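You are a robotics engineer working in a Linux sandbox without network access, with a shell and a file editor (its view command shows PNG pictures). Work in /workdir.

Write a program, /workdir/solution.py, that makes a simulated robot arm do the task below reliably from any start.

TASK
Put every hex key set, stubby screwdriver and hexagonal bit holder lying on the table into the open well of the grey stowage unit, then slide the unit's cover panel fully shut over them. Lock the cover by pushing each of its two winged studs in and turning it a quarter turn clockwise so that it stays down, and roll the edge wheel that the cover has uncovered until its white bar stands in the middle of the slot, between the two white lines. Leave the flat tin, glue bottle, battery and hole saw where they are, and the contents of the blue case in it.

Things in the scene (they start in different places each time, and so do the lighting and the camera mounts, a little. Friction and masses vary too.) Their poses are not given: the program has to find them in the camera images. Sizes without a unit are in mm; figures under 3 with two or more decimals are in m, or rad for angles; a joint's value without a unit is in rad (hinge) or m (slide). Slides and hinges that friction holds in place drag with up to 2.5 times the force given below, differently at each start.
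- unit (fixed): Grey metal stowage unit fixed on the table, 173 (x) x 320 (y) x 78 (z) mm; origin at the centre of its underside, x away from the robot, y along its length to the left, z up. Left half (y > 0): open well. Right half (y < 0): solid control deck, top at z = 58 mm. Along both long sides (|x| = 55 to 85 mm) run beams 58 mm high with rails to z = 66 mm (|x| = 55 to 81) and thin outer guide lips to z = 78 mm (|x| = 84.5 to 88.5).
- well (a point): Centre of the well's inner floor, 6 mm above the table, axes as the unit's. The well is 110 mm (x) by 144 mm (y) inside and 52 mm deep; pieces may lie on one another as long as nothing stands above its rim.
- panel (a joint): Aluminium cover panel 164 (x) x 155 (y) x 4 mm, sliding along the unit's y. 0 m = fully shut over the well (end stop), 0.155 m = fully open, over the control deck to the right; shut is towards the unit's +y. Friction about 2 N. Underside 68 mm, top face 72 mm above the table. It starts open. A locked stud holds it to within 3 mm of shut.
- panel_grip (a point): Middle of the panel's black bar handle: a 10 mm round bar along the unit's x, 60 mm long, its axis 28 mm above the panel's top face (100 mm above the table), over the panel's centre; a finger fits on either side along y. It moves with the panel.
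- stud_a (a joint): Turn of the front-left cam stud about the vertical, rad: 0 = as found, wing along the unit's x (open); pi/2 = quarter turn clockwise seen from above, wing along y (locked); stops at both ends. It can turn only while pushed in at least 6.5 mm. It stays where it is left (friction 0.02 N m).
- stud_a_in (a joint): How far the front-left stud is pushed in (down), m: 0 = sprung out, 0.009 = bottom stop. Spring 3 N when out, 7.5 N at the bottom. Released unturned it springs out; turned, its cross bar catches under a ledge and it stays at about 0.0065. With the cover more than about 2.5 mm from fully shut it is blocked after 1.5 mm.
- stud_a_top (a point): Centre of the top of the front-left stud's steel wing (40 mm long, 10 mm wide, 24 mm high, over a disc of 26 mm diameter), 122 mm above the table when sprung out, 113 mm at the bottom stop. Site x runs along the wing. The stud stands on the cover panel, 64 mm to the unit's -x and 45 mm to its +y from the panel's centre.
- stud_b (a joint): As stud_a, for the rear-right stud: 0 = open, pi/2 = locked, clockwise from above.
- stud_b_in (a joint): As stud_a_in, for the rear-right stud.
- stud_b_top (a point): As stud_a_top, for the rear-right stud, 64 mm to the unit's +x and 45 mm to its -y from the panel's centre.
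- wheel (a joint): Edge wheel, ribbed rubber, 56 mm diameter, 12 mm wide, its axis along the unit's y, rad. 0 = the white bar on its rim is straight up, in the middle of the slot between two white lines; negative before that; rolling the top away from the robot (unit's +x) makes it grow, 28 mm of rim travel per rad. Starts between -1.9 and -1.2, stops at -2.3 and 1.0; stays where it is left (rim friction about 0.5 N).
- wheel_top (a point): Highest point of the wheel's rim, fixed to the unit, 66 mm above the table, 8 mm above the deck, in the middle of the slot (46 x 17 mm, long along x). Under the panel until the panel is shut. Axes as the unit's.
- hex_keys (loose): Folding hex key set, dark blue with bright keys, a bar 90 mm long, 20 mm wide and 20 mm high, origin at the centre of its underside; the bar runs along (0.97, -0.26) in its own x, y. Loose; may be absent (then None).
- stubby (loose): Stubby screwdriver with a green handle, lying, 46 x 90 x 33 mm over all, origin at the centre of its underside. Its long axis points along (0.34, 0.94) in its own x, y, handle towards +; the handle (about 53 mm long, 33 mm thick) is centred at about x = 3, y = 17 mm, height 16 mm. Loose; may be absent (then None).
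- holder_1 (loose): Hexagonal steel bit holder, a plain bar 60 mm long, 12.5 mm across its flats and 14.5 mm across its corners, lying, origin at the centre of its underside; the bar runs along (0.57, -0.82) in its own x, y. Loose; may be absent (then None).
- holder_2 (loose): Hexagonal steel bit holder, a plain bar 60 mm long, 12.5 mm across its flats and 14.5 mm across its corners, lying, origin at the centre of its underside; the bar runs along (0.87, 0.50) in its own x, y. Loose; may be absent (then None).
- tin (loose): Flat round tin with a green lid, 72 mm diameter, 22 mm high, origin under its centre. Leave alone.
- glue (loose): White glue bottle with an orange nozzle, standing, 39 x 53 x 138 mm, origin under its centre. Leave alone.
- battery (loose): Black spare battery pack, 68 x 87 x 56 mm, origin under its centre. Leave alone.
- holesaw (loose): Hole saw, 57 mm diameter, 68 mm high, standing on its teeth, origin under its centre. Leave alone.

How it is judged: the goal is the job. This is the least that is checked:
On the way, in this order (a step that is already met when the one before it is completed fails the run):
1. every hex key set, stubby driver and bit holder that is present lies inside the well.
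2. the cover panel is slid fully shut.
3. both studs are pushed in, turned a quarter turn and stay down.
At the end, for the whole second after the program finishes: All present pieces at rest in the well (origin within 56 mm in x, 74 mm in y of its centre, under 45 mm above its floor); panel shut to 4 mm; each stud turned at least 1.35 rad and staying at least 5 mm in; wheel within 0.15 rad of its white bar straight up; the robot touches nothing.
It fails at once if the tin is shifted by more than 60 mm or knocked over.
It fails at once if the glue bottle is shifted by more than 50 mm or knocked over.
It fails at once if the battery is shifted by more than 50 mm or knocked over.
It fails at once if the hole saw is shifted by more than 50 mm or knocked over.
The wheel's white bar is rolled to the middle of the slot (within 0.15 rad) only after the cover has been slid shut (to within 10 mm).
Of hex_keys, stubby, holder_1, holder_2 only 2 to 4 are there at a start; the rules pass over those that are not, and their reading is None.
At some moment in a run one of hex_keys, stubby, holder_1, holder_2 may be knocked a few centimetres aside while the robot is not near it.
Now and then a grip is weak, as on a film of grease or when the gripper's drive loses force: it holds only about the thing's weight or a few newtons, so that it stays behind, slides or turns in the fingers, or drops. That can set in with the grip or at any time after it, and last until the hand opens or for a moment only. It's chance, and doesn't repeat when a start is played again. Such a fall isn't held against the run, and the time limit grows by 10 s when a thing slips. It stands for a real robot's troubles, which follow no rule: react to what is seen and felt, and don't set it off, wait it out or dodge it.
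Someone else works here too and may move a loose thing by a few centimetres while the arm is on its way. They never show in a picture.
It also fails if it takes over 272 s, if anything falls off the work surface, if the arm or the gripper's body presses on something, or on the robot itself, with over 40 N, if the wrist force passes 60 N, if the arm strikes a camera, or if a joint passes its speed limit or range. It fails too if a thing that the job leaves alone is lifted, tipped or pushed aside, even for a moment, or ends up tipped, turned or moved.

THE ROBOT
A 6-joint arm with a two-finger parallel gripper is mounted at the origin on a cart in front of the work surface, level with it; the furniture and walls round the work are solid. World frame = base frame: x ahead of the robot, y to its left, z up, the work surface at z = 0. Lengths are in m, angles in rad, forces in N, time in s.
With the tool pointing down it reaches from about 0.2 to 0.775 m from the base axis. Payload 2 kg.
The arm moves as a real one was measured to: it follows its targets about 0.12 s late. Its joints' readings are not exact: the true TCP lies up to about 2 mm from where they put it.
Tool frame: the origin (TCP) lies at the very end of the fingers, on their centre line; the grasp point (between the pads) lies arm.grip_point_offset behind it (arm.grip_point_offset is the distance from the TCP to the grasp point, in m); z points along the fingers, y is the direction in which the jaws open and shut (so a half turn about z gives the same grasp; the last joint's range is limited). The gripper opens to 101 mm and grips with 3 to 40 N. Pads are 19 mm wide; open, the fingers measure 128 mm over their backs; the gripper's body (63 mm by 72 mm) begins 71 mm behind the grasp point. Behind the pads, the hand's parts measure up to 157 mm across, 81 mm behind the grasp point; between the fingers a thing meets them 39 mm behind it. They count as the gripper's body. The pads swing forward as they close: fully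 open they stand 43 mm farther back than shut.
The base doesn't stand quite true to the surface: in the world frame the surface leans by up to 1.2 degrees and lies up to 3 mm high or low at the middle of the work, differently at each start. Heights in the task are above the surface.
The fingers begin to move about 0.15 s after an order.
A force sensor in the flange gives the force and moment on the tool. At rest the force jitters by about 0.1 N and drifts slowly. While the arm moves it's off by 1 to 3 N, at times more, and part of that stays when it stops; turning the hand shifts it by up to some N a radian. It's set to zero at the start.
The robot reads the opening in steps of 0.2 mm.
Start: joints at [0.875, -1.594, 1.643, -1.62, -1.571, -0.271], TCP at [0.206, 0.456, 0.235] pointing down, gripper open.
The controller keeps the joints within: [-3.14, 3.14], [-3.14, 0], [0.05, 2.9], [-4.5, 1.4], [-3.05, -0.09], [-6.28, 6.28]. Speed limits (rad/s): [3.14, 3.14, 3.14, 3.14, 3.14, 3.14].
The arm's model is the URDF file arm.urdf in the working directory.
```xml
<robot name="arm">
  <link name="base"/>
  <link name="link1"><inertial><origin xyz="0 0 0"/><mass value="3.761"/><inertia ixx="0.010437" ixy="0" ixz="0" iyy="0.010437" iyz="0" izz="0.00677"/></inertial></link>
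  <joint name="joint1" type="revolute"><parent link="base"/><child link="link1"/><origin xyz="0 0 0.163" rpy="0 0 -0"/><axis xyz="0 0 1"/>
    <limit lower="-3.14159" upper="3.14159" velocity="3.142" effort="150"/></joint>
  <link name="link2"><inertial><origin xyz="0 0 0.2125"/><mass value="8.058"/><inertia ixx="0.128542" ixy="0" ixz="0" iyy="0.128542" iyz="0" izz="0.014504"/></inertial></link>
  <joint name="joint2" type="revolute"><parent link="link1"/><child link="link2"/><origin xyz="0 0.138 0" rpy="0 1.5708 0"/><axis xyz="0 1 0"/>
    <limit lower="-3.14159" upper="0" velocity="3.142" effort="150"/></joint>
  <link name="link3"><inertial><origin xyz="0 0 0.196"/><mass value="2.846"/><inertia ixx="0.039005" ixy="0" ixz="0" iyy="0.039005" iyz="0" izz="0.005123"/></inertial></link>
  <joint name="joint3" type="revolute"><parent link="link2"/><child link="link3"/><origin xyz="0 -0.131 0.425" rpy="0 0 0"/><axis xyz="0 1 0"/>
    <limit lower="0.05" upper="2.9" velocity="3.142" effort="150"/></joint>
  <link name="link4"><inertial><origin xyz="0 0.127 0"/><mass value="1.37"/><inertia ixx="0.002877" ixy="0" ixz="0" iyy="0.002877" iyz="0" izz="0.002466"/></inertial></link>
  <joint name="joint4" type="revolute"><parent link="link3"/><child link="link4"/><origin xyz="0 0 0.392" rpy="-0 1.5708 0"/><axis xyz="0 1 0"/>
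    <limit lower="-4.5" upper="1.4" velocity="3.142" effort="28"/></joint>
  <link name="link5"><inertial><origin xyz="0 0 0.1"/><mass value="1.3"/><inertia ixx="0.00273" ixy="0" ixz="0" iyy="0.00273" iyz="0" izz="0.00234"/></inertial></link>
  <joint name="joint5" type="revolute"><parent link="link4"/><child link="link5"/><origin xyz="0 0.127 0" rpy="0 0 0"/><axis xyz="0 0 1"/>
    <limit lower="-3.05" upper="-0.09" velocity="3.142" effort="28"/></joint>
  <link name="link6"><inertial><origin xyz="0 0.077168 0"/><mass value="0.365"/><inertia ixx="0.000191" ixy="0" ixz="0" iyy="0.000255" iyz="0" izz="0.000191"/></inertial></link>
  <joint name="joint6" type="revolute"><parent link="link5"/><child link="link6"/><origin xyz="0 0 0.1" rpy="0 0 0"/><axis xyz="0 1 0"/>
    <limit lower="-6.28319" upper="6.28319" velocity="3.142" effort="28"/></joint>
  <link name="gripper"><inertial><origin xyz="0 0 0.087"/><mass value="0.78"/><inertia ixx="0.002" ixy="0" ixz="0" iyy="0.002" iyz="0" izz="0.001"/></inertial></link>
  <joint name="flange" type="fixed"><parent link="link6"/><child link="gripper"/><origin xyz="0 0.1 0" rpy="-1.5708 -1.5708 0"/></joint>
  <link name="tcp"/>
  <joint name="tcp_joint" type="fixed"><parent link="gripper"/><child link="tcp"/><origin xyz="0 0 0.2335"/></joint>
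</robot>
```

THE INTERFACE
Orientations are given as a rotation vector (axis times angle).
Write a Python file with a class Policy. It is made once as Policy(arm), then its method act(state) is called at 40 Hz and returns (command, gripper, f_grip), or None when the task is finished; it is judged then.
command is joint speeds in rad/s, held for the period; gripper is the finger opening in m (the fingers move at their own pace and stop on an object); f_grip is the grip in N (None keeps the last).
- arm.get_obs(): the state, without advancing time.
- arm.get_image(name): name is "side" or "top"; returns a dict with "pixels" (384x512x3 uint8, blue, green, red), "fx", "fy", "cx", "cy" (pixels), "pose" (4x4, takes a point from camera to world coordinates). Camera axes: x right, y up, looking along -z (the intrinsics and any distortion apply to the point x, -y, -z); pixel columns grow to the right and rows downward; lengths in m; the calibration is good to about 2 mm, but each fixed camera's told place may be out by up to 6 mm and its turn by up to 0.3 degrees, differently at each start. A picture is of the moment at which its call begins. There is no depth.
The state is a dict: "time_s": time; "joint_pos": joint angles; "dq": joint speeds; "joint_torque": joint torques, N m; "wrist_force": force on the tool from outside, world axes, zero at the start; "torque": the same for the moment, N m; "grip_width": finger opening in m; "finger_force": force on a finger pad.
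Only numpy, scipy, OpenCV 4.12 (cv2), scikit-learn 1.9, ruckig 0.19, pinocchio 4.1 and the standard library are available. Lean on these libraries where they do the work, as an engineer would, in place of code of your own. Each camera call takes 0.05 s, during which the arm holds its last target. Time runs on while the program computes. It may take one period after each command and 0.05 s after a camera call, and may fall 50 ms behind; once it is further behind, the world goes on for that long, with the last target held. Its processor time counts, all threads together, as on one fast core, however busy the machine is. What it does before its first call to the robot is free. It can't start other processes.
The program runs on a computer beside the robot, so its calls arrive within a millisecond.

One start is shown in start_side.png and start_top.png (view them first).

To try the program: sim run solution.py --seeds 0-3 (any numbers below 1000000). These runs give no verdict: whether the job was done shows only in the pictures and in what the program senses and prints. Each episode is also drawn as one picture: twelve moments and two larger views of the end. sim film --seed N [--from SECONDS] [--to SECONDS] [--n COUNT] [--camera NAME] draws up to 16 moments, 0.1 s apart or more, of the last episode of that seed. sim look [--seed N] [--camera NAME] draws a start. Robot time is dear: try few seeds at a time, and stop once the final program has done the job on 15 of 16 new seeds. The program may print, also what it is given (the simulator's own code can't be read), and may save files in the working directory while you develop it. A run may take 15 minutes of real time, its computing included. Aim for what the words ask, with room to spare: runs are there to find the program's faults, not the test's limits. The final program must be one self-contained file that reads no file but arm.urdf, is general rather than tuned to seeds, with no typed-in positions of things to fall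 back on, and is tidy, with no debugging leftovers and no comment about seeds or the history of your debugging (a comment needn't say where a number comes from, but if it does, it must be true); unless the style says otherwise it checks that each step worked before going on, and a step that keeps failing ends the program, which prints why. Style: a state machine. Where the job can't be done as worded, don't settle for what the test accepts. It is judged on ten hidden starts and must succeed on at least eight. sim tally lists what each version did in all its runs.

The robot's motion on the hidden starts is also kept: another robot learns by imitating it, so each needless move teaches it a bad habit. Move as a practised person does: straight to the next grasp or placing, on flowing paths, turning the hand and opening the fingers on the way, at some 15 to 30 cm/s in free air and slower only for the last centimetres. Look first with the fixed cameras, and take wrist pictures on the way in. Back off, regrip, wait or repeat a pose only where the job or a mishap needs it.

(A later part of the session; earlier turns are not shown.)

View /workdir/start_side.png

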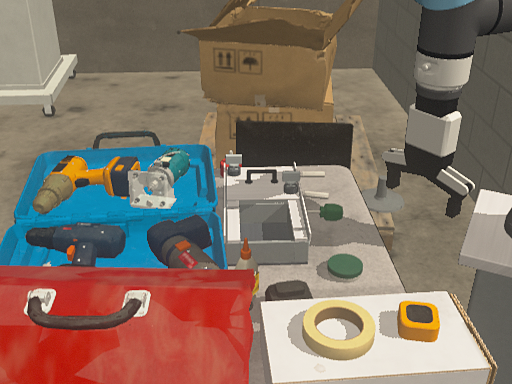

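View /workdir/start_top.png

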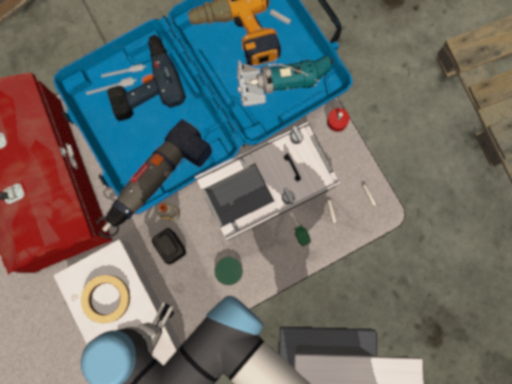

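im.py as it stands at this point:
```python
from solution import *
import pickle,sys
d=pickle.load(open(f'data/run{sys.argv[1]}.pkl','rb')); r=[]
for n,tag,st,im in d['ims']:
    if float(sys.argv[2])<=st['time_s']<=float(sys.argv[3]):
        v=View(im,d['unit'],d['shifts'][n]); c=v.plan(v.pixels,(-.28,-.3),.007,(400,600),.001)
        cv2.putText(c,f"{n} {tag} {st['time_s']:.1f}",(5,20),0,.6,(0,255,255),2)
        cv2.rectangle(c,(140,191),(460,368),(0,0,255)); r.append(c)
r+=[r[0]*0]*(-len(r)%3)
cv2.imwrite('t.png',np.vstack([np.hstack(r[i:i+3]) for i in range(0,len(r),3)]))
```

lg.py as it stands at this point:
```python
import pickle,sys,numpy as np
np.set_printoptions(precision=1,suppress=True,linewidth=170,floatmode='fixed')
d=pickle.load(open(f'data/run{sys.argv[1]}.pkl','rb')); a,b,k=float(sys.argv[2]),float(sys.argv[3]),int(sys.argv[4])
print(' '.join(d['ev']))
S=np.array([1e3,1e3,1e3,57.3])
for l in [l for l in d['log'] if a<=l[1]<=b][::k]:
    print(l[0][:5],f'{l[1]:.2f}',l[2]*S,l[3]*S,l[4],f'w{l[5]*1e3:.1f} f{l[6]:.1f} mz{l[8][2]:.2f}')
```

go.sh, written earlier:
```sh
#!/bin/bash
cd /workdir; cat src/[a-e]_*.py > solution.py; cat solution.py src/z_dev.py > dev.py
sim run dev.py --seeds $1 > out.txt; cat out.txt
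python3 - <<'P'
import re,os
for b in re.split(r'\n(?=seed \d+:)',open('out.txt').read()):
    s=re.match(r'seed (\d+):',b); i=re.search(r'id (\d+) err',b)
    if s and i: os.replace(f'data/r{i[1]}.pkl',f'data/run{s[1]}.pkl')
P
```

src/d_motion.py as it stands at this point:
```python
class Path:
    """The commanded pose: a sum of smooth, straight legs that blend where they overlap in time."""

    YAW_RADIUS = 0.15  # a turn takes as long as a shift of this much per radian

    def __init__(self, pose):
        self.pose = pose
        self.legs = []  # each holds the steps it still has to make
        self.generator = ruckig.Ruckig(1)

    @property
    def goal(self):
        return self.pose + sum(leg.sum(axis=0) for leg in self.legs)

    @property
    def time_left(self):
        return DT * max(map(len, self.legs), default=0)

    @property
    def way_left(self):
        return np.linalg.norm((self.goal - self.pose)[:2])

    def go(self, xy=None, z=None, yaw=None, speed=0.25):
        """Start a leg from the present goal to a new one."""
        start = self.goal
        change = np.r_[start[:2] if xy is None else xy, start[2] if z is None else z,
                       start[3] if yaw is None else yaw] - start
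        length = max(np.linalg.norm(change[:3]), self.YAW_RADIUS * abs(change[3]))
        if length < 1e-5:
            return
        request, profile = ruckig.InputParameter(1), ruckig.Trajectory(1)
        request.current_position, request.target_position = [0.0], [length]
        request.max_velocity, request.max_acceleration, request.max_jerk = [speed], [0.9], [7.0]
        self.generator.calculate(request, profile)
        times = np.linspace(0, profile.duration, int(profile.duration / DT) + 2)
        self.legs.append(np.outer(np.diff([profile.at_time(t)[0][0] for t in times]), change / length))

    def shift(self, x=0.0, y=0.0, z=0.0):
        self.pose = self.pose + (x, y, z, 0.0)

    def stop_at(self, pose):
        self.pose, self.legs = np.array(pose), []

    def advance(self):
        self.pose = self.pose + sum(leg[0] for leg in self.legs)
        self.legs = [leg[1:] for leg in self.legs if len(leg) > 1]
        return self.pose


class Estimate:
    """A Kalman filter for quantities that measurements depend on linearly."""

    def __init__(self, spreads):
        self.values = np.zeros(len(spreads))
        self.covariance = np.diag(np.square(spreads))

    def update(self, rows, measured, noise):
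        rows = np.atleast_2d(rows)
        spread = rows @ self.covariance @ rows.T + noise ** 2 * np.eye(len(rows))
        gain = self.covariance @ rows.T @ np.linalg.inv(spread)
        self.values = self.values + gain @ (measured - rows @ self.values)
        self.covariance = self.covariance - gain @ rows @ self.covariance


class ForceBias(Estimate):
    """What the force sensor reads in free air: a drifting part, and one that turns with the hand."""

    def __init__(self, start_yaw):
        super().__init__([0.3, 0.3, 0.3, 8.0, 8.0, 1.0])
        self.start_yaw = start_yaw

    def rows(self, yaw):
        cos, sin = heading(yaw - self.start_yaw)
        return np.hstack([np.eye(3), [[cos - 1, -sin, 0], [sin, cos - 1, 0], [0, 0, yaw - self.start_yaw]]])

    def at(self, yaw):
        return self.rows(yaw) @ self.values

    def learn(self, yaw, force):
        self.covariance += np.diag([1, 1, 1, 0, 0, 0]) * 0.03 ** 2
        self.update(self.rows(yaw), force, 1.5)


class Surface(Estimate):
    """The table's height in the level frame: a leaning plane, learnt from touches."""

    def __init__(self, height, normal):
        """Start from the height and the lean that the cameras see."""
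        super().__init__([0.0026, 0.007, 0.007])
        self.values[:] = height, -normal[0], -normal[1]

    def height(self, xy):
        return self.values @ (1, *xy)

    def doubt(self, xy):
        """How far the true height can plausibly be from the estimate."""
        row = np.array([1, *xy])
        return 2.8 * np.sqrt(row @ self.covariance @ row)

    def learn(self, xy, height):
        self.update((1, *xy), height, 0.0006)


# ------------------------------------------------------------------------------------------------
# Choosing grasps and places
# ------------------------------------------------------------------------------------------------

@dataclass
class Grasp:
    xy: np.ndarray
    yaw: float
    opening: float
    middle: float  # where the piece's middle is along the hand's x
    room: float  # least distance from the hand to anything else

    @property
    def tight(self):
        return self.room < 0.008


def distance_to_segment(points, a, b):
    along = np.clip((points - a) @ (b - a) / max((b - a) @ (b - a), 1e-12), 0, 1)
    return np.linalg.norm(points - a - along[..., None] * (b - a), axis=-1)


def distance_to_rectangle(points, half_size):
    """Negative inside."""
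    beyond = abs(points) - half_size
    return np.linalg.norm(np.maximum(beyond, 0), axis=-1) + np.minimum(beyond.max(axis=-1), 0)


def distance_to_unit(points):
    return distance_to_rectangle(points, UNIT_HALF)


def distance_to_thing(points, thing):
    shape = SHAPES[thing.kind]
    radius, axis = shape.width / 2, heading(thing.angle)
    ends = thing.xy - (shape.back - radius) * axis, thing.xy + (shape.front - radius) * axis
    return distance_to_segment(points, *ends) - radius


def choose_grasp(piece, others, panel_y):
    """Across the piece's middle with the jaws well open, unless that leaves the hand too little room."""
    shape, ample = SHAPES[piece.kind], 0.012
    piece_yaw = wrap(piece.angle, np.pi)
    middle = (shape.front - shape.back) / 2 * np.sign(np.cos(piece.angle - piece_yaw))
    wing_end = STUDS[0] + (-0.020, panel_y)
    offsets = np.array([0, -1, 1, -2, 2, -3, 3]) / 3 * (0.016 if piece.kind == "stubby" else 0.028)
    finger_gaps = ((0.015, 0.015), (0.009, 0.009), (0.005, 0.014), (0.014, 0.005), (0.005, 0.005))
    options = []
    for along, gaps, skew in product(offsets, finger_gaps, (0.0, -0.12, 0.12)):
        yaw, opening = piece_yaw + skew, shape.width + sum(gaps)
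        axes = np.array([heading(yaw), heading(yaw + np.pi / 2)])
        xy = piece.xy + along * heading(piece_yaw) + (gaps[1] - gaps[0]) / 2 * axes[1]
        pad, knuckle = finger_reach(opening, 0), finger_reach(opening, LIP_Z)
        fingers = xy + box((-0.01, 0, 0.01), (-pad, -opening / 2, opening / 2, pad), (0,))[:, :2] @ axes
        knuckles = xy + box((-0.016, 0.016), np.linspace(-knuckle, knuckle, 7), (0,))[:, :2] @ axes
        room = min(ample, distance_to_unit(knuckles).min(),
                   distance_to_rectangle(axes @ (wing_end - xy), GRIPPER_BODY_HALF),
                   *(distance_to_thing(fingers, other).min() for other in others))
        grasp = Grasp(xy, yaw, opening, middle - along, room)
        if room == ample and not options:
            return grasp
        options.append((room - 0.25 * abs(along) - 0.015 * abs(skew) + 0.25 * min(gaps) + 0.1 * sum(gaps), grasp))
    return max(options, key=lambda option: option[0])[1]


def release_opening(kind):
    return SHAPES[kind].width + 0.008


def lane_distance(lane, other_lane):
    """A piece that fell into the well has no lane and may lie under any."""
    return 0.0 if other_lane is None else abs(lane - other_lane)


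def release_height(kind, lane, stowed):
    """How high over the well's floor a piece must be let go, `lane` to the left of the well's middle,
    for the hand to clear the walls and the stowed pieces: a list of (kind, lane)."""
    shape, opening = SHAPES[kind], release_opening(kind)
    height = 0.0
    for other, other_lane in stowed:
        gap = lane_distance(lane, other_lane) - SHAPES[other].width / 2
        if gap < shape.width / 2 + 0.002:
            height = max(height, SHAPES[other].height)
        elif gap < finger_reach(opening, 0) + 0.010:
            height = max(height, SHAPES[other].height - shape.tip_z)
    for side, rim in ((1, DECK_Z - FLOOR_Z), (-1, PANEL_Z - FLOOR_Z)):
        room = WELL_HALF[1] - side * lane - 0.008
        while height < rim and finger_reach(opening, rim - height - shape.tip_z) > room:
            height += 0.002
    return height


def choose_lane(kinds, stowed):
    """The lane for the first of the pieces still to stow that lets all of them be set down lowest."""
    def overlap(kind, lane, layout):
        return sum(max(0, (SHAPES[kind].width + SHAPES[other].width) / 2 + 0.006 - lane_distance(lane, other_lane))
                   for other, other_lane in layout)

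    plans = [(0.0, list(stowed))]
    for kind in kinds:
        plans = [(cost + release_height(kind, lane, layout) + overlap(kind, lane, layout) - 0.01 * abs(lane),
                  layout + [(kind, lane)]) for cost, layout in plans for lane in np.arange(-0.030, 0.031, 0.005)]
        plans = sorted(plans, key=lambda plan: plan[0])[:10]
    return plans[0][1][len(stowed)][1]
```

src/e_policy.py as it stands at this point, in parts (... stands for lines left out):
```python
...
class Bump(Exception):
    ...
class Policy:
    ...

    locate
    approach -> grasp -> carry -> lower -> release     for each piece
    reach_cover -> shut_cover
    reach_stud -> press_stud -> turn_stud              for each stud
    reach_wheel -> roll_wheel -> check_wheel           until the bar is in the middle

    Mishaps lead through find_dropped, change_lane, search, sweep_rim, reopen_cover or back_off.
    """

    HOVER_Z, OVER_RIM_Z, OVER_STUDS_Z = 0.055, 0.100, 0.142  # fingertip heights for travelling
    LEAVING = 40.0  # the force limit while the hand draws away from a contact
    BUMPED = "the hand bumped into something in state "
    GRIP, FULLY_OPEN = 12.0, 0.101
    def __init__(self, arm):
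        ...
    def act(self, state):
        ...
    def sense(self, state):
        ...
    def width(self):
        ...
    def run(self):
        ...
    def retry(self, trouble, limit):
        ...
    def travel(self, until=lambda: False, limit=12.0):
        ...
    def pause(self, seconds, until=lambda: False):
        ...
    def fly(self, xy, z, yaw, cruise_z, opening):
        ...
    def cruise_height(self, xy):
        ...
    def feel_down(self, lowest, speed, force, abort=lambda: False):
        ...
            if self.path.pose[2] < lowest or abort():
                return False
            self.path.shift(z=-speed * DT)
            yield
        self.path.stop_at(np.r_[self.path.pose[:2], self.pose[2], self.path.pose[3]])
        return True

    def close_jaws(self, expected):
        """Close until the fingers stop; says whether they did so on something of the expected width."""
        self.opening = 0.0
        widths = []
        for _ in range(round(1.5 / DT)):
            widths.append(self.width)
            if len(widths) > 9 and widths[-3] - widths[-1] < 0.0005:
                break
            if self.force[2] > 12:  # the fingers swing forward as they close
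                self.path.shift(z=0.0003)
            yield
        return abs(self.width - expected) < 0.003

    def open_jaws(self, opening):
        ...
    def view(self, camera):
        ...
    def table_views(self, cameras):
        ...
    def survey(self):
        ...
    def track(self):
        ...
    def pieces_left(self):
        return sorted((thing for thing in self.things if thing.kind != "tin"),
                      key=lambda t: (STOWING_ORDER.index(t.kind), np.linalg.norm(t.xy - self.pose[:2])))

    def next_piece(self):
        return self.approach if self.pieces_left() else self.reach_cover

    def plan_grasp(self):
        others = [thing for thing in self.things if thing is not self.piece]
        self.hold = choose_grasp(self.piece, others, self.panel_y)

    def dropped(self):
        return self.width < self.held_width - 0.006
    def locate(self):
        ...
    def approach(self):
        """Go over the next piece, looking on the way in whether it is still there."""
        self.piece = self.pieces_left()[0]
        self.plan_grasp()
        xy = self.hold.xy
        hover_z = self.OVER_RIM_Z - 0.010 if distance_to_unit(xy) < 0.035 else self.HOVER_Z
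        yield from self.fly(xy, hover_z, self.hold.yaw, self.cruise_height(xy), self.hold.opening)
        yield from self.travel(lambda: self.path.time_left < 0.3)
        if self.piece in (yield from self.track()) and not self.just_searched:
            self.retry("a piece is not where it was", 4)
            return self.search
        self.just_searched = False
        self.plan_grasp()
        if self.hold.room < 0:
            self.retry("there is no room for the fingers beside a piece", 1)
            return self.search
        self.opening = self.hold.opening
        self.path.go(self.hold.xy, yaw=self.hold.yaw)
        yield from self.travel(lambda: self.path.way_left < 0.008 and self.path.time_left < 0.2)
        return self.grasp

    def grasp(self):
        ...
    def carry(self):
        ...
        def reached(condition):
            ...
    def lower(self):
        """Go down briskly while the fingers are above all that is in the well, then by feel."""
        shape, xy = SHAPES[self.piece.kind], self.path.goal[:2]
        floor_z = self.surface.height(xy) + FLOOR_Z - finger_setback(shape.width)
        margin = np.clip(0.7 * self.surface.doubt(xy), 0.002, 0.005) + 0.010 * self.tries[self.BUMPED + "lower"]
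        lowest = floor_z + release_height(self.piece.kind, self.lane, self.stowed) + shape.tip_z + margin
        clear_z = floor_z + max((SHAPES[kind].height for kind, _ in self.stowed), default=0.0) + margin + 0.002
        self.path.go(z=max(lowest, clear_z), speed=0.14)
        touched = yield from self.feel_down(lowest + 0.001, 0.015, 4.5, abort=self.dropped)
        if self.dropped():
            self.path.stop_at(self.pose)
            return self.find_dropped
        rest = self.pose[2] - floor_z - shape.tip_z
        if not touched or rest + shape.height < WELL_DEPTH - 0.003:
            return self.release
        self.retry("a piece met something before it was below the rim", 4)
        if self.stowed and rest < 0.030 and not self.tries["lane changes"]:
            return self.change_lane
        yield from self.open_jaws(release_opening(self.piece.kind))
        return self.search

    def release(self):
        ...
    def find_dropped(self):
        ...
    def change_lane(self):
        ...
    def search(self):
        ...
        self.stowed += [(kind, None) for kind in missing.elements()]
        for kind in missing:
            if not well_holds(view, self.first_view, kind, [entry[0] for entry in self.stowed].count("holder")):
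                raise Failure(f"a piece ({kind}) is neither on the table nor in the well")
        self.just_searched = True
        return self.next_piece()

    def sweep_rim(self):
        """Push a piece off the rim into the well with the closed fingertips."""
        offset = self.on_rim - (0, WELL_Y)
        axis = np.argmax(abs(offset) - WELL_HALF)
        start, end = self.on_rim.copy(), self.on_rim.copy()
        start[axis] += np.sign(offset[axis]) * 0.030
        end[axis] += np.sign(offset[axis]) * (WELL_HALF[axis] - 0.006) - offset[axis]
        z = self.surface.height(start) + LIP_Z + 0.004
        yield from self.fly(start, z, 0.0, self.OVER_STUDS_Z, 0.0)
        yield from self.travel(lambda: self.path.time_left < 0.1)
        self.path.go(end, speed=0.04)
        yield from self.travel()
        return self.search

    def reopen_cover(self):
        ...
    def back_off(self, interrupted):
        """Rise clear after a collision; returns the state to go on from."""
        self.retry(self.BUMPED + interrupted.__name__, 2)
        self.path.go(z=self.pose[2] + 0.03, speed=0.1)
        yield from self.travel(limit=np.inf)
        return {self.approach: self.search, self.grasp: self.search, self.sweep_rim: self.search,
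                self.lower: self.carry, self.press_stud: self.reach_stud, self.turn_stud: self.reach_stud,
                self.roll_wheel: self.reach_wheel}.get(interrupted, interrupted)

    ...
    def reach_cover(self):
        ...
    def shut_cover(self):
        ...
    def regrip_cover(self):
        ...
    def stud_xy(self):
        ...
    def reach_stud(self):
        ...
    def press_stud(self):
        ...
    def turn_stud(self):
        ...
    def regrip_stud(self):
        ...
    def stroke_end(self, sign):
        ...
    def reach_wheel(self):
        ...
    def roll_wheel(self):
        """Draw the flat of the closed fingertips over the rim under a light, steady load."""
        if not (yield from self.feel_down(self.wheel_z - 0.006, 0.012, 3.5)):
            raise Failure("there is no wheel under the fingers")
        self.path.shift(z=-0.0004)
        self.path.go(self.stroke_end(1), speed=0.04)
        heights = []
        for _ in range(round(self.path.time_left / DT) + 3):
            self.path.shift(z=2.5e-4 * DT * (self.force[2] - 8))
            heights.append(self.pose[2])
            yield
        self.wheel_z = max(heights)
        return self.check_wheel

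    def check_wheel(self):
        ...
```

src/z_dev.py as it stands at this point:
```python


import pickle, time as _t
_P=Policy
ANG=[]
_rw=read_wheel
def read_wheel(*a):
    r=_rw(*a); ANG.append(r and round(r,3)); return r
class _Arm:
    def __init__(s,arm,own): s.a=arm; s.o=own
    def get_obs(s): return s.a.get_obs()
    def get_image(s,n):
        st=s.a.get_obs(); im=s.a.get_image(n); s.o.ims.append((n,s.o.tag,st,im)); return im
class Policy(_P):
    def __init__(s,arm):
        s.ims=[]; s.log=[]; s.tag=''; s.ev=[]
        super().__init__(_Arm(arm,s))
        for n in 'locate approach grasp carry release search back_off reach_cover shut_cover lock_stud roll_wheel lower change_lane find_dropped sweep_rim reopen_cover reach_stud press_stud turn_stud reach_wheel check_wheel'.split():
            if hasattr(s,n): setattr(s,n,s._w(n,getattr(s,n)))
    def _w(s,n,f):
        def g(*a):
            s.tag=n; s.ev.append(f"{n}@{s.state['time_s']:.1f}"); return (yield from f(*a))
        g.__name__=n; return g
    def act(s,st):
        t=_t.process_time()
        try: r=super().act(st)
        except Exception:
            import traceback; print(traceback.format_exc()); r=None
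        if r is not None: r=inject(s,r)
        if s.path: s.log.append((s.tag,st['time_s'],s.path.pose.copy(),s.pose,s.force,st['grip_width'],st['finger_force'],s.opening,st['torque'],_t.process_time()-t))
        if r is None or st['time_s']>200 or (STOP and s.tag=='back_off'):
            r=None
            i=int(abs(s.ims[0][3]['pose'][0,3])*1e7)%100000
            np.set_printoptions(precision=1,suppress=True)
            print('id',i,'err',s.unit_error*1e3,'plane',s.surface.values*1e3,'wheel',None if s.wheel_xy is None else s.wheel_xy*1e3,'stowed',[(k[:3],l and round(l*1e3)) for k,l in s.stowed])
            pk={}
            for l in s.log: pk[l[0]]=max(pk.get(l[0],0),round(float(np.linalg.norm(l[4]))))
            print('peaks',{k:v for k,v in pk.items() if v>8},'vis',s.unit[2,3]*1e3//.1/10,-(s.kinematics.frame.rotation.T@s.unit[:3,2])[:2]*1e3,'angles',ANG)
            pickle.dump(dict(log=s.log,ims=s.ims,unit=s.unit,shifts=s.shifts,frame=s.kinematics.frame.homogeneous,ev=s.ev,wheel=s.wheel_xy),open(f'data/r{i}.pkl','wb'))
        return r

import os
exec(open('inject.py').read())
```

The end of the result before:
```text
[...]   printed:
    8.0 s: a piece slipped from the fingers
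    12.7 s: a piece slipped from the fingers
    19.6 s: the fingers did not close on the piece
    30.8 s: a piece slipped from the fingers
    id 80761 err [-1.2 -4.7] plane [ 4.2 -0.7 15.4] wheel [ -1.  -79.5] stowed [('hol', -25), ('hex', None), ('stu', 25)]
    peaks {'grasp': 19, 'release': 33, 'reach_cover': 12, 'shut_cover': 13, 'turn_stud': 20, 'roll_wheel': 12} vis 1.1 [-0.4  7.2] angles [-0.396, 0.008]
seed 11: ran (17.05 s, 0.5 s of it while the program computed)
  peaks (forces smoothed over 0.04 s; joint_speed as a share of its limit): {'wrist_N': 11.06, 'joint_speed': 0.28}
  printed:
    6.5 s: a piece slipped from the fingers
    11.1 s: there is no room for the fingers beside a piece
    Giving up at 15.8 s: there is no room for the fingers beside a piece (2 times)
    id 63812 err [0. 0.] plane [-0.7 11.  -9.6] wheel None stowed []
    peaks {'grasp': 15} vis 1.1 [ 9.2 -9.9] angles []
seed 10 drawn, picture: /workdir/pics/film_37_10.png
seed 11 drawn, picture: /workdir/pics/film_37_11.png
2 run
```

```bash
cd /workdir; python3 im.py 10 8 40; mv t.png t2.png; python3 im.py 11 0.1 17; python3 lg.py 10 17.8 19.7 6; python3 - <<'E'
import pickle,numpy as np
d=pickle.load(open('data/run10.pkl','rb')); L=d['log']
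i=max(range(len(L)),key=lambda i:np.linalg.norm(L[i][4]))
for l in L[i-8:i+8]: print(l[0],round(l[1],2),(l[2]*1e3).round(1)[:3],(l[3]*1e3).round(1)[:3],l[4].round(1),round(l[5]*1e3,1),round(l[6],1))
E
```

View /workdir/t.png

View /workdir/t2.png

```text
locate@0.0 approach@0.7 grasp@3.2 carry@5.1 lower@7.1 find_dropped@8.0 release@8.0 approach@8.2 grasp@10.3 carry@11.3 find_dropped@12.7 search@12.7 approach@15.2 grasp@18.7 search@20.0 approach@24.0 grasp@27.0 carry@28.0 find_dropped@30.8 search@30.8 approach@33.3 grasp@34.7 carry@35.7 lower@37.2 release@37.9 reach_cover@38.1 shut_cover@40.4 reach_stud@42.4 press_stud@43.6 turn_stud@44.4 reach_stud@46.9 press_stud@48.5 turn_stud@49.4 reach_wheel@51.9 roll_wheel@52.6 check_wheel@54.8 roll_wheel@55.5 check_wheel@56.6
appro 17.81 [-182.4 -231.2   73.9   -2.5] [-183.7 -203.1   82.2   -0.8] [ 0.1 -0.4  1.0] w63.0 f0.0 mz0.00
appro 18.01 [-181.6 -245.5   61.9   -3.4] [-182.2 -237.0   70.0   -2.9] [ 0.2 -0.8  0.3] w63.0 f0.0 mz0.00
appro 18.16 [-179.8 -248.3   55.1   -5.7] [-181.6 -245.2   60.8   -3.6] [-0.4 -1.0 -0.7] w63.0 f0.0 mz0.02
appro 18.31 [-172.2 -255.3   55.0  -14.7] [-178.8 -249.0   55.5   -7.0] [-1.3  0.6 -0.3] w63.0 f0.0 mz0.01
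appro 18.46 [-161.0 -265.6   55.0  -28.2] [-170.7 -256.7   55.1  -16.6] [-1.9  0.6  0.2] w63.0 f0.0 mz0.00
appro 18.61 [-152.5 -273.5   55.0  -38.3] [-160.0 -266.6   55.1  -29.3] [ 0.4  0.5 -0.7] w63.0 f0.0 mz-0.00
grasp 18.76 [-149.9 -275.9   52.7  -41.5] [-152.4 -273.6   54.9  -38.3] [ 0.8  0.8 -0.9] w63.0 f0.0 mz-0.01
grasp 18.91 [-149.8 -275.9   35.9  -41.5] [-149.9 -275.9   50.5  -41.1] [0.3 0.2 1.3] w63.0 f0.0 mz-0.01
grasp 19.06 [-149.8 -275.9   14.5  -41.5] [-149.7 -276.1   33.1  -41.5] [1.0 1.4 1.2] w63.0 f0.0 mz0.00
grasp 19.21 [-149.8 -275.9    5.8  -41.5] [-149.9 -275.8   13.6  -41.5] [-0.2 -0.0 -0.6] w63.0 f0.0 mz0.01
grasp 19.36 [-149.8 -275.9    5.6  -41.5] [-149.9 -275.8    6.3  -41.5] [ 0.4  0.2 -0.0] w63.0 f0.0 mz-0.00
grasp 19.51 [-149.8 -275.9    5.6  -41.5] [-149.9 -275.9    5.6  -41.5] [-0.1 -0.5  0.7] w45.2 f0.1 mz0.00
grasp 19.66 [-149.8 -275.9    5.6  -41.5] [-149.7 -276.1    5.9  -41.5] [ 0.1 -0.1  3.0] w38.4 f10.5 mz0.00
lower 7.81 [-0.  55.  25.2] [ 0.1 55.  43.4] [0.7 0.3 0.3] 7.4 9.3
lower 7.83 [-0.  55.  22.2] [ 0.1 55.  39.9] [-0.  -0.7  0.5] 7.4 9.3
lower 7.86 [-0.  55.  19.6] [ 0.1 55.  36.5] [-0.2 -0.1  0.8] 7.4 9.3
lower 7.88 [-0.  55.  17.4] [ 0.  55.  33.1] [-0.9  0.   0.5] 7.4 9.4
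lower 7.91 [-0.  55.  15.8] [ 0.  55.  29.8] [-0.7 -0.4  0.8] 7.4 9.5
lower 7.93 [-0.  55.  14.8] [ 0.  55.  26.7] [-0.4 -0.8  0.7] 7.2 9.1
release 7.96 [-0.  55.  23.9] [-0.  55.  23.9] [-0.7 -0.4  0.8] 6.6 9.1
release 7.98 [-0.  55.  23.9] [-0.1 55.  21.4] [-0.4 -1.   1.1] 6.2 9.0
release 8.01 [-0.  55.  23.9] [ 0.3 54.8 20.4] [-5.3 -0.5 33.1] 6.0 19.8
release 8.03 [-0.  55.  23.9] [ 0.6 54.8 21.1] [-0.8 -0.2  7.9] 6.0 11.1
release 8.06 [-0.  55.  23.9] [ 0.3 54.8 21.7] [-0.5  0.2  0.3] 5.8 9.3
release 8.13 [-0.  55.  23.9] [ 0.  55.  23.1] [-0.1  0.6  0.4] 8.0 0.0
release 8.16 [-0.  55.  23.9] [ 0.  55.  23.4] [0.2 0.8 0.5] 11.0 0.0
release 8.18 [-0.  55.  23.9] [ 0.  55.  23.6] [0.3 0.7 0.7] 14.0 0.0
approach 8.21 [-0.  55.  23.9] [ 0.  55.  23.7] [0.1 0.4 0.1] 17.2 0.0
approach 8.23 [-0. 55. 24.] [ 0.  55.  23.8] [0.2 0.4 0.3] 20.4 0.0
```

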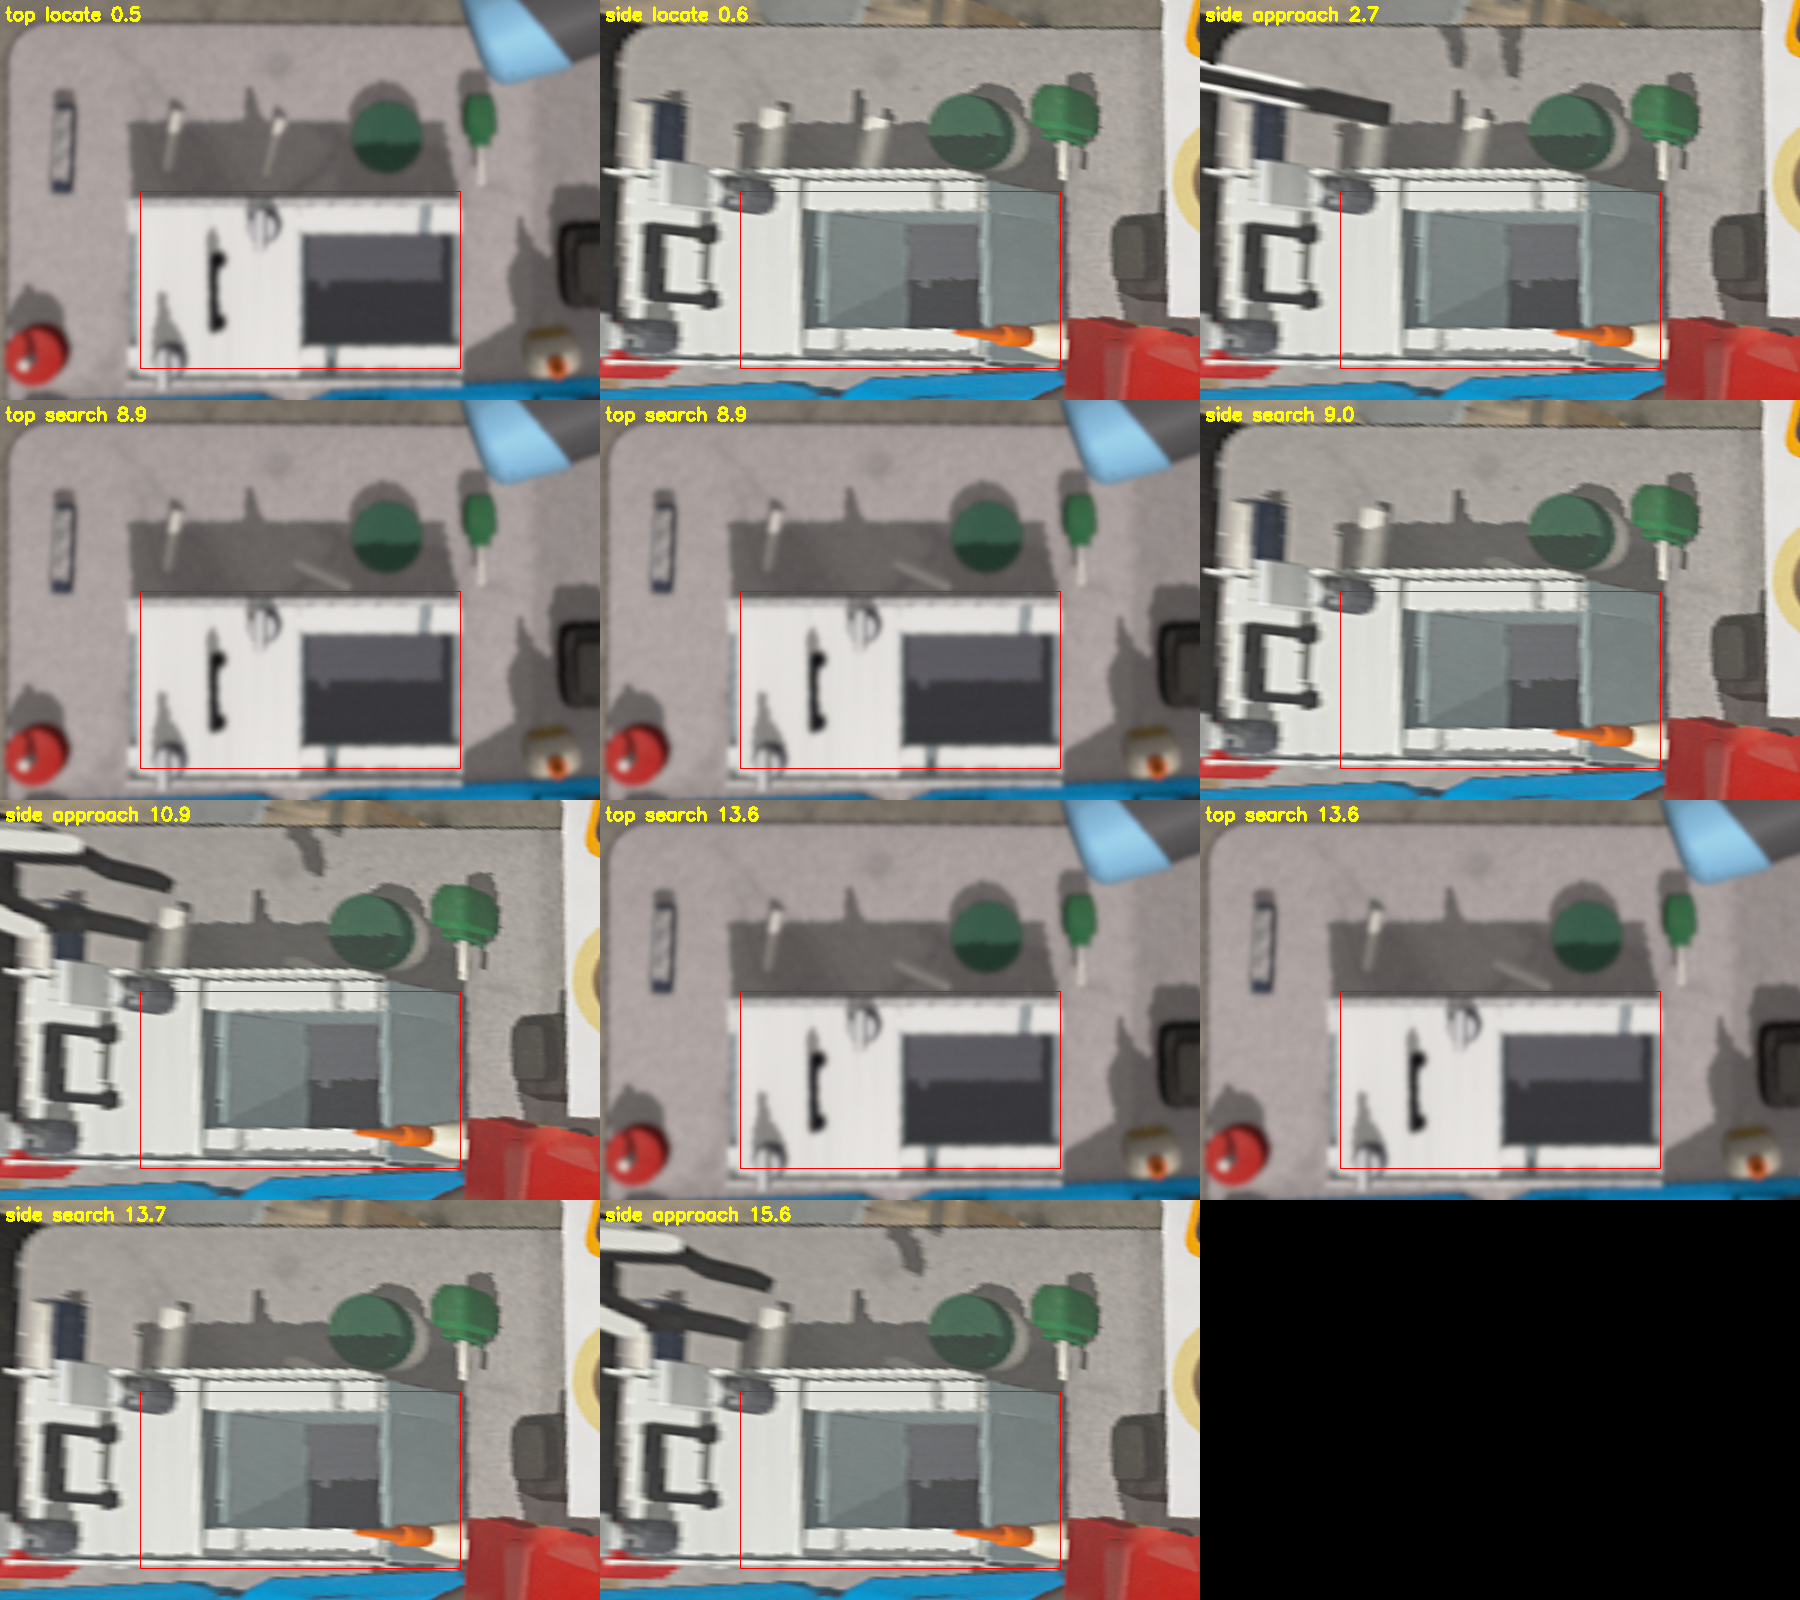

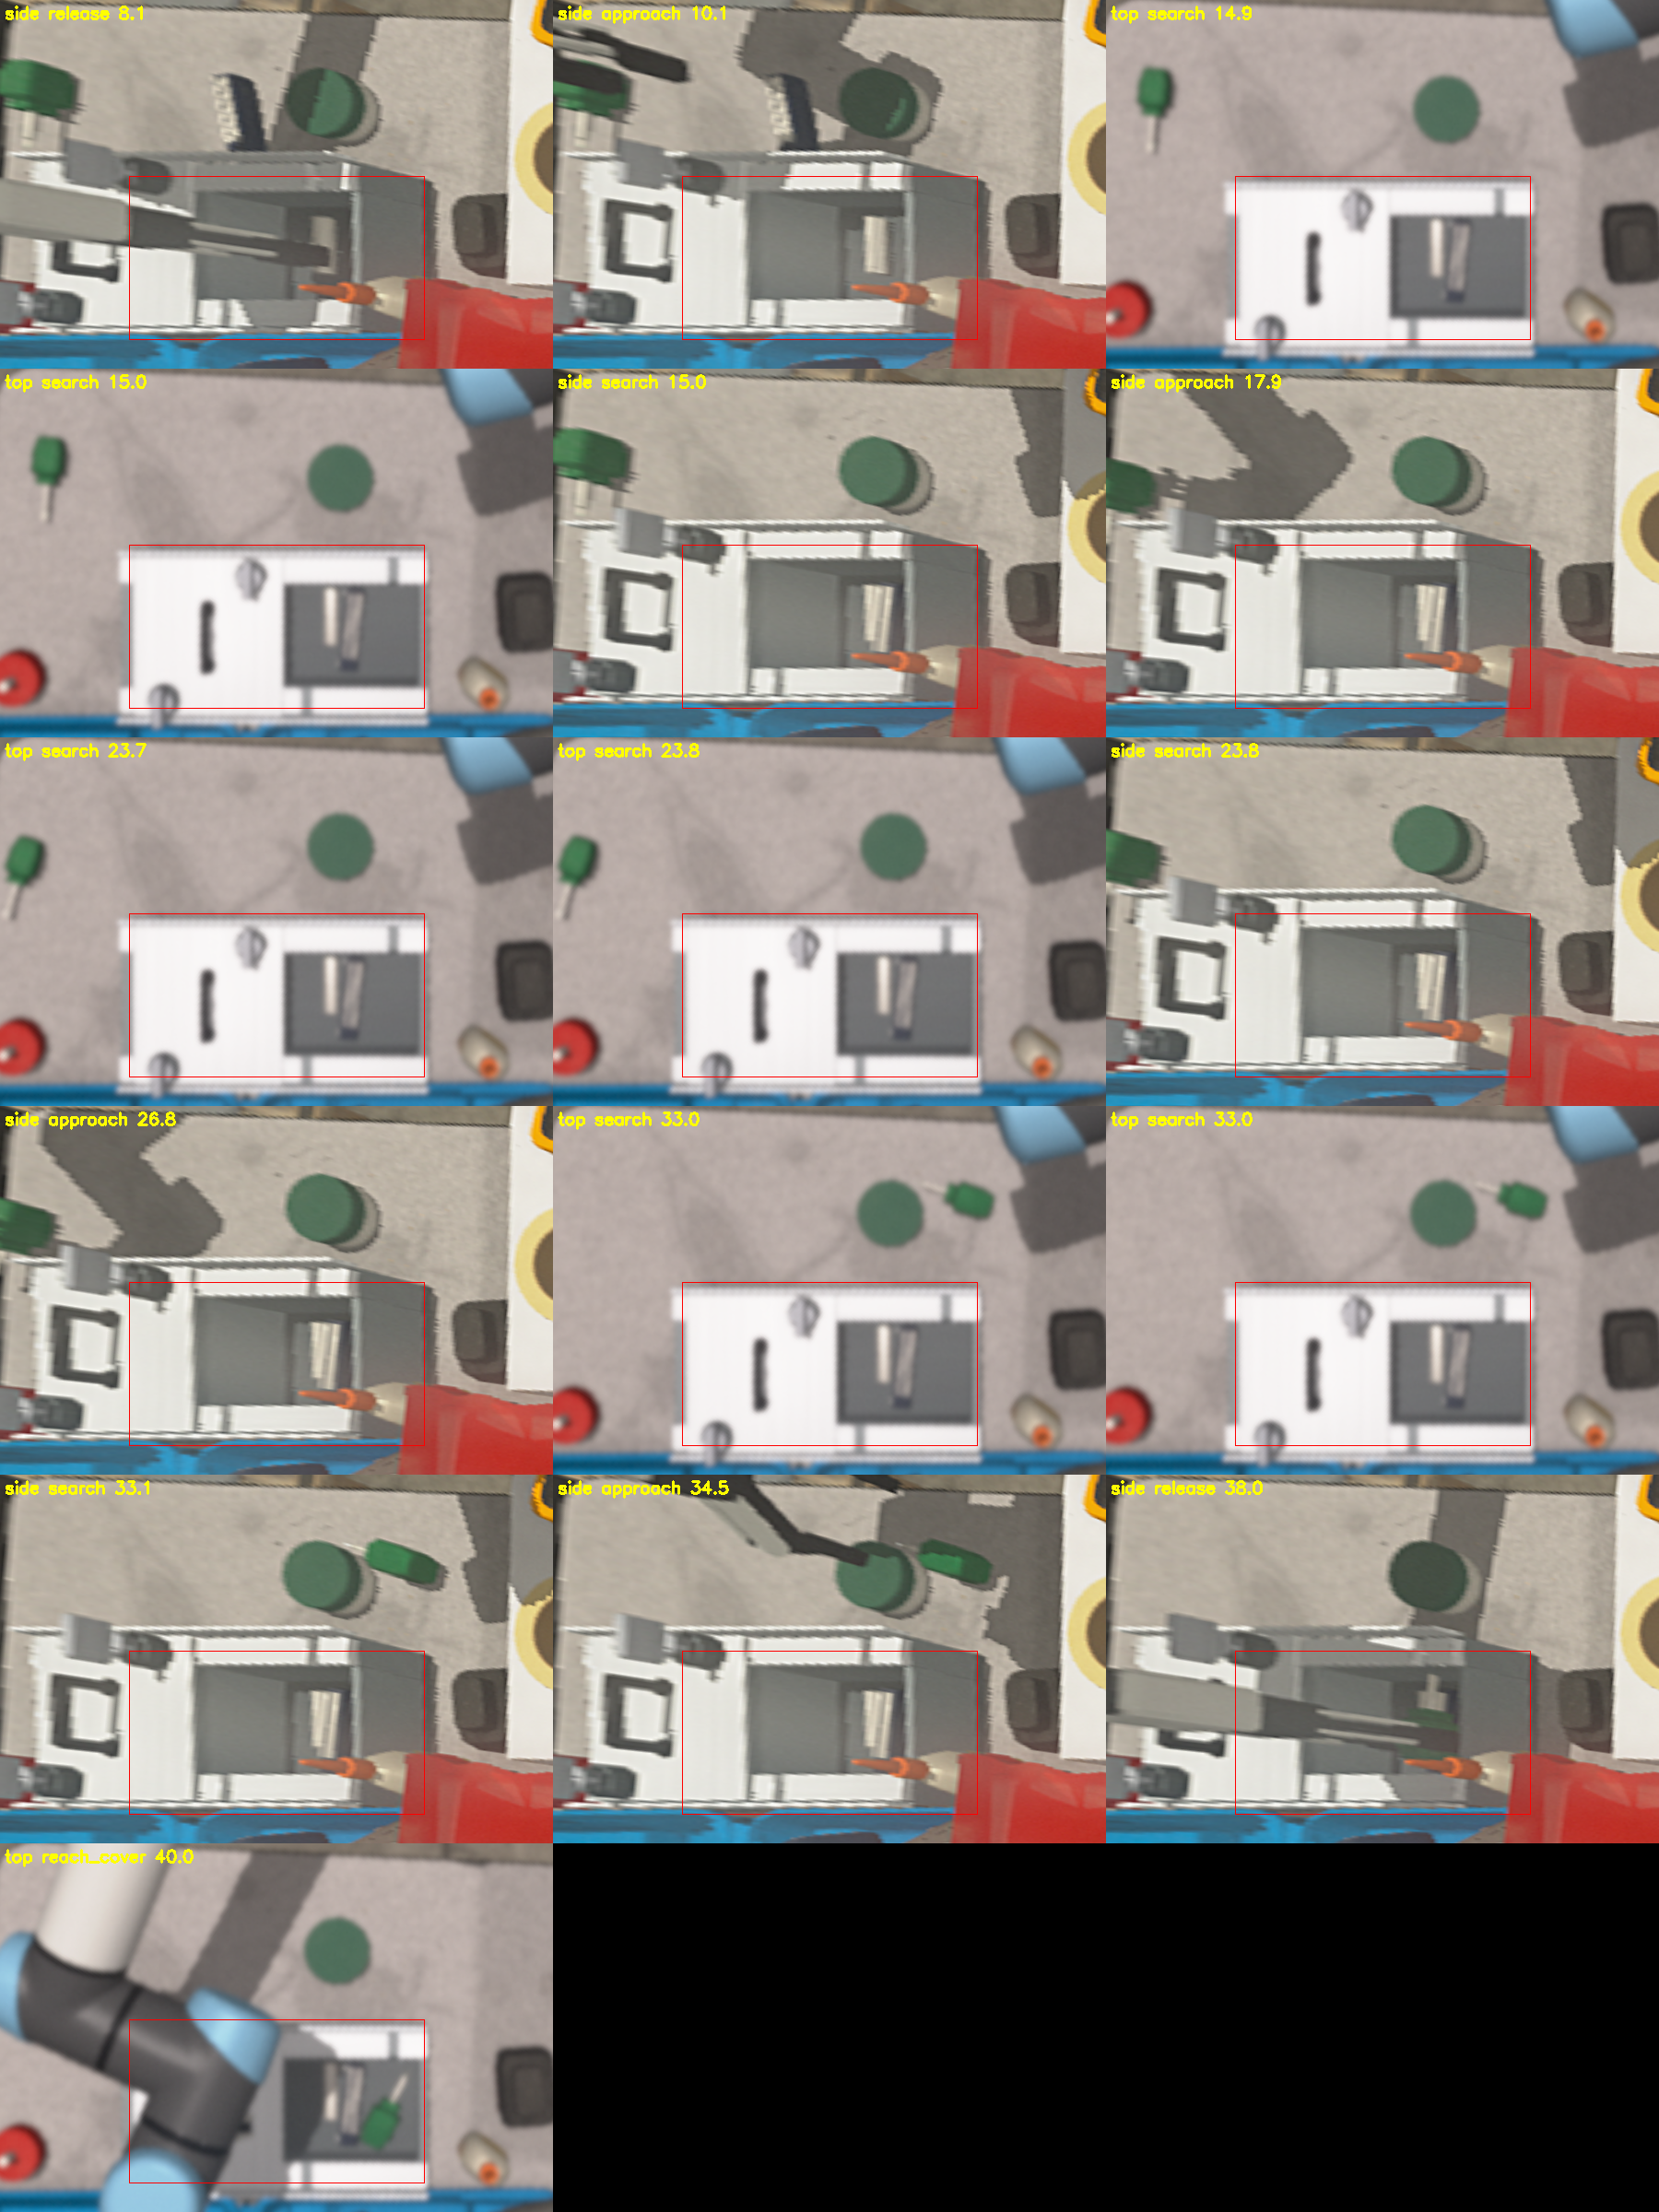

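```bash
cd /workdir; python3 - <<'E'
s=open('src/d_motion.py').read()
a=s.index('def choose_grasp'); b=s.index('def release_opening')
s=s[:a]+'''def hand_room(xy, yaw, opening, others, panel_y):
    """The least distance from the hand, down at the table, to the unit, its near stud and other things."""
    axes = np.array([heading(yaw), heading(yaw + np.pi / 2)])
    pad, knuckle = finger_reach(opening, 0), finger_reach(opening, LIP_Z)
    fingers = xy + box((-0.01, 0, 0.01), (-pad, -opening / 2, opening / 2, pad), (0,))[:, :2] @ axes
    knuckles = xy + box((-0.016, 0.016), np.linspace(-knuckle, knuckle, 7), (0,))[:, :2] @ axes
    wing_end = STUDS[0] + (-0.020, panel_y)
    return min(AMPLE_ROOM, distance_to_unit(knuckles).min(),
               distance_to_rectangle(axes @ (wing_end - xy), GRIPPER_BODY_HALF),
               *(distance_to_thing(fingers, other).min() for other in others))


def choose_grasp(piece, others, panel_y):
    """Across the piece's middle with the jaws well open, unless that leaves the hand too little room."""
    shape, piece_yaw = SHAPES[piece.kind], wrap(piece.angle, np.pi)
    middle = (shape.front - shape.back) / 2 * np.sign(np.cos(piece.angle - piece_yaw))
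    offsets = np.array([0, -1, 1, -2, 2, -3, 3]) / 3 * (0.016 if piece.kind == "stubby" else 0.028)
    finger_gaps = ((0.015, 0.015), (0.009, 0.009), (0.005, 0.014), (0.014, 0.005), (0.005, 0.005))
    options = []
    for along, gaps, skew in product(offsets, finger_gaps, (0.0, -0.12, 0.12)):
        yaw, opening = piece_yaw + skew, shape.width + sum(gaps)
        xy = piece.xy + along * heading(piece_yaw) + (gaps[1] - gaps[0]) / 2 * heading(yaw + np.pi / 2)
        grasp = Grasp(xy, yaw, opening, middle - along, hand_room(xy, yaw, opening, others, panel_y))
        if grasp.room == AMPLE_ROOM and not options:
            return grasp
        merit = grasp.room - 0.25 * abs(along) - 0.015 * abs(skew) + 0.25 * min(gaps) + 0.1 * sum(gaps)
        options.append((merit, grasp))
    return max(options, key=lambda option: option[0])[1]


def choose_drag(piece, others, panel_y):
    """Where closed fingertips can press on a piece to draw it by DRAG out from the unit, or None."""
    shape, options = SHAPES[piece.kind], []
    for along, aside in product((-0.7, 0.0, 0.7), np.linspace(0, shape.width / 2 + 0.005, 5)):
        xy = piece.xy + along * shape.back * heading(piece.angle) - (aside, 0)
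        swept = np.linspace(piece.xy + (1 - abs(along)) * DRAG, xy + DRAG, 5)
        room = min(*(hand_room(point, 0.0, 0.0, others, panel_y) for point in (xy, xy + DRAG)),
                   *(distance_to_thing(swept, other).min() - shape.width for other in others))
        if room > 0.003:
            options.append((room - 0.6 * aside + 0.2 * distance_to_unit(xy), xy))
    return max(options, key=lambda option: option[0])[1] if options else None


'''+s[b:]
s=s.replace('''@dataclass
class Grasp''','''AMPLE_ROOM = 0.012
DRAG = np.array([-0.035, 0.0])


@dataclass
class Grasp''')
open('src/d_motion.py','w').write(s)
s=open('src/e_policy.py').read()
s=s.replace('''        others = [thing for thing in self.things if thing is not self.piece]
        self.hold = choose_grasp(self.piece, others, self.panel_y)
''','''        self.hold = choose_grasp(self.piece, self.others(), self.panel_y)
''').replace('''    def plan_grasp(self):''','''    def others(self):
        return [thing for thing in self.things if thing is not self.piece]

    def plan_grasp(self):''')
s=s.replace('''        if self.hold.room < 0:
            self.retry("there is no room for the fingers beside a piece", 1)
            return self.search
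''','''        if self.hold.room < 0.002:
            return self.drag_clear
''')
s=s.replace('''        xy = self.hold.xy
        hover_z''','''        if self.hold.room < 0.002:
            return self.drag_clear
        xy = self.hold.xy
        hover_z''')
s=s.replace('''    def sweep_rim(self):''','''    def drag_clear(self):
        """Draw a piece that the fingers cannot get round away from the unit's wall."""
        self.retry("there is no room for the fingers beside a piece", 2)
        xy = choose_drag(self.piece, self.others(), self.panel_y)
        if xy is None:
            raise Failure(f"a piece ({self.piece.kind}) lies where the hand cannot get at it")
        yield from self.fly(xy, self.OVER_RIM_Z, 0.0, max(self.cruise_height(xy), self.OVER_RIM_Z), 0.0)
        top_z = self.surface.height(xy) + SHAPES[self.piece.kind].height
        yield from self.travel()
        self.path.go(z=top_z + 0.006, speed=0.025)
        if (yield from self.feel_down(top_z - 0.008, 0.010, 3.5)):
            yield from self.rub(xy + DRAG)
        return self.search

    def sweep_rim(self):''')
s=s.replace('''    def close_jaws(self, expected):''','''    def rub(self, xy):
        """Move the fingertips to xy under a light, steady load; returns the greatest height on the way."""
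        self.path.shift(z=-0.0004)
        self.path.go(xy, speed=0.04)
        highest = -np.inf
        for _ in range(round(self.path.time_left / DT) + 3):
            self.path.shift(z=2.5e-4 * DT * (self.force[2] - 8))
            highest = max(highest, self.pose[2])
            yield
        return highest

    def close_jaws(self, expected):''')
a=s.index('        self.path.shift(z=-0.0004)\n        self.path.go(self.stroke_end(1)'); b=s.index('        return self.check_wheel')
s=s[:a]+"        self.wheel_z = yield from self.rub(self.stroke_end(1))\n"+s[b:]
s=s.replace("over the rim under a light, steady load.","over the wheel's rim.")
s=s.replace("change_lane, search, sweep_rim, reopen_cover or back_off","change_lane, search, drag_clear, sweep_rim, reopen_cover\n    or back_off").replace("self.sweep_rim: self.search,\n                self.lower","self.sweep_rim: self.search,\n                self.drag_clear: self.search, self.lower").replace("self.lower: self.carry, self.press_stud: self.reach_stud, self.turn_stud: self.reach_stud,\n                self.roll_wheel","self.lower: self.carry, self.press_stud: self.reach_stud,\n                self.turn_stud: self.reach_stud, self.roll_wheel")
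s=s.replace('''        self.path.go(z=max(lowest, clear_z), speed=0.14)
''','''        if abs(self.width - self.held_width) > 0.0015:  # it has slid in the fingers and hangs lower
            clear_z += shape.height
        self.path.go(z=max(lowest, clear_z), speed=0.14)
''')
open('src/e_policy.py','w').write(s)
s=open('src/z_dev.py').read().replace("lower change_lane","lower drag_clear change_lane")
open('src/z_dev.py','w').write(s)
E
./go.sh 11; python3 lg.py 11 0 0 1
```

```text
seed 11: ran (61.01 s, 0.18 s of it while the program computed)
  peaks (forces smoothed over 0.04 s; joint_speed as a share of its limit): {'wrist_N': 18.56, 'joint_speed': 0.56}; upsets: ['holder_1 knocked at 23.2 s']
  printed:
    6.1 s: a piece slipped from the fingers
    21.9 s: the hand bumped into something in state carry
    22.7 s: the hand bumped into something in state carry
    25.7 s: a piece met something before it was below the rim
    32.3 s: a piece slipped from the fingers
    id 63812 err [-0.5 -0.9] plane [-0.5 10.  -6.5] wheel [ -0.5 -80. ] stowed [('hol', None), ('hol', 30), ('hex', None), ('stu', -25)]
    peaks {'grasp': 16, 'carry': 9, 'lower': 16, 'back_off': 17, 'reach_cover': 9, 'shut_cover': 14, 'turn_stud': 22, 'roll_wheel': 13} vis 1.1 [ 9.2 -9.9] angles [-0.299, 0.013]
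seed 11 drawn, picture: /workdir/pics/film_38_11.png
1 run
locate@0.0 approach@0.5 grasp@2.6 carry@4.9 find_dropped@6.1 search@6.1 approach@8.8 grasp@11.3 carry@12.9 lower@15.0 release@15.8 approach@16.0 grasp@20.0 carry@21.0 back_off@21.9 carry@22.4 back_off@22.7 carry@23.3 lower@25.1 search@25.9 approach@28.6 grasp@30.0 carry@31.1 find_dropped@32.3 search@32.3 approach@35.0 grasp@36.2 carry@37.3 lower@39.0 release@39.7 reach_cover@39.9 shut_cover@42.1 reach_stud@44.3 press_stud@45.6 turn_stud@46.5 reach_stud@49.0 press_stud@50.6 turn_stud@51.6 reach_wheel@54.1 roll_wheel@54.8 check_wheel@56.9 roll_wheel@57.6 check_wheel@58.7
locat 0.00 [-210.9  362.8  235.0   35.2] [206.1 455.6 235.0  65.7] [0.0 0.0 0.0] w100.8 f0.0 mz-0.00
```

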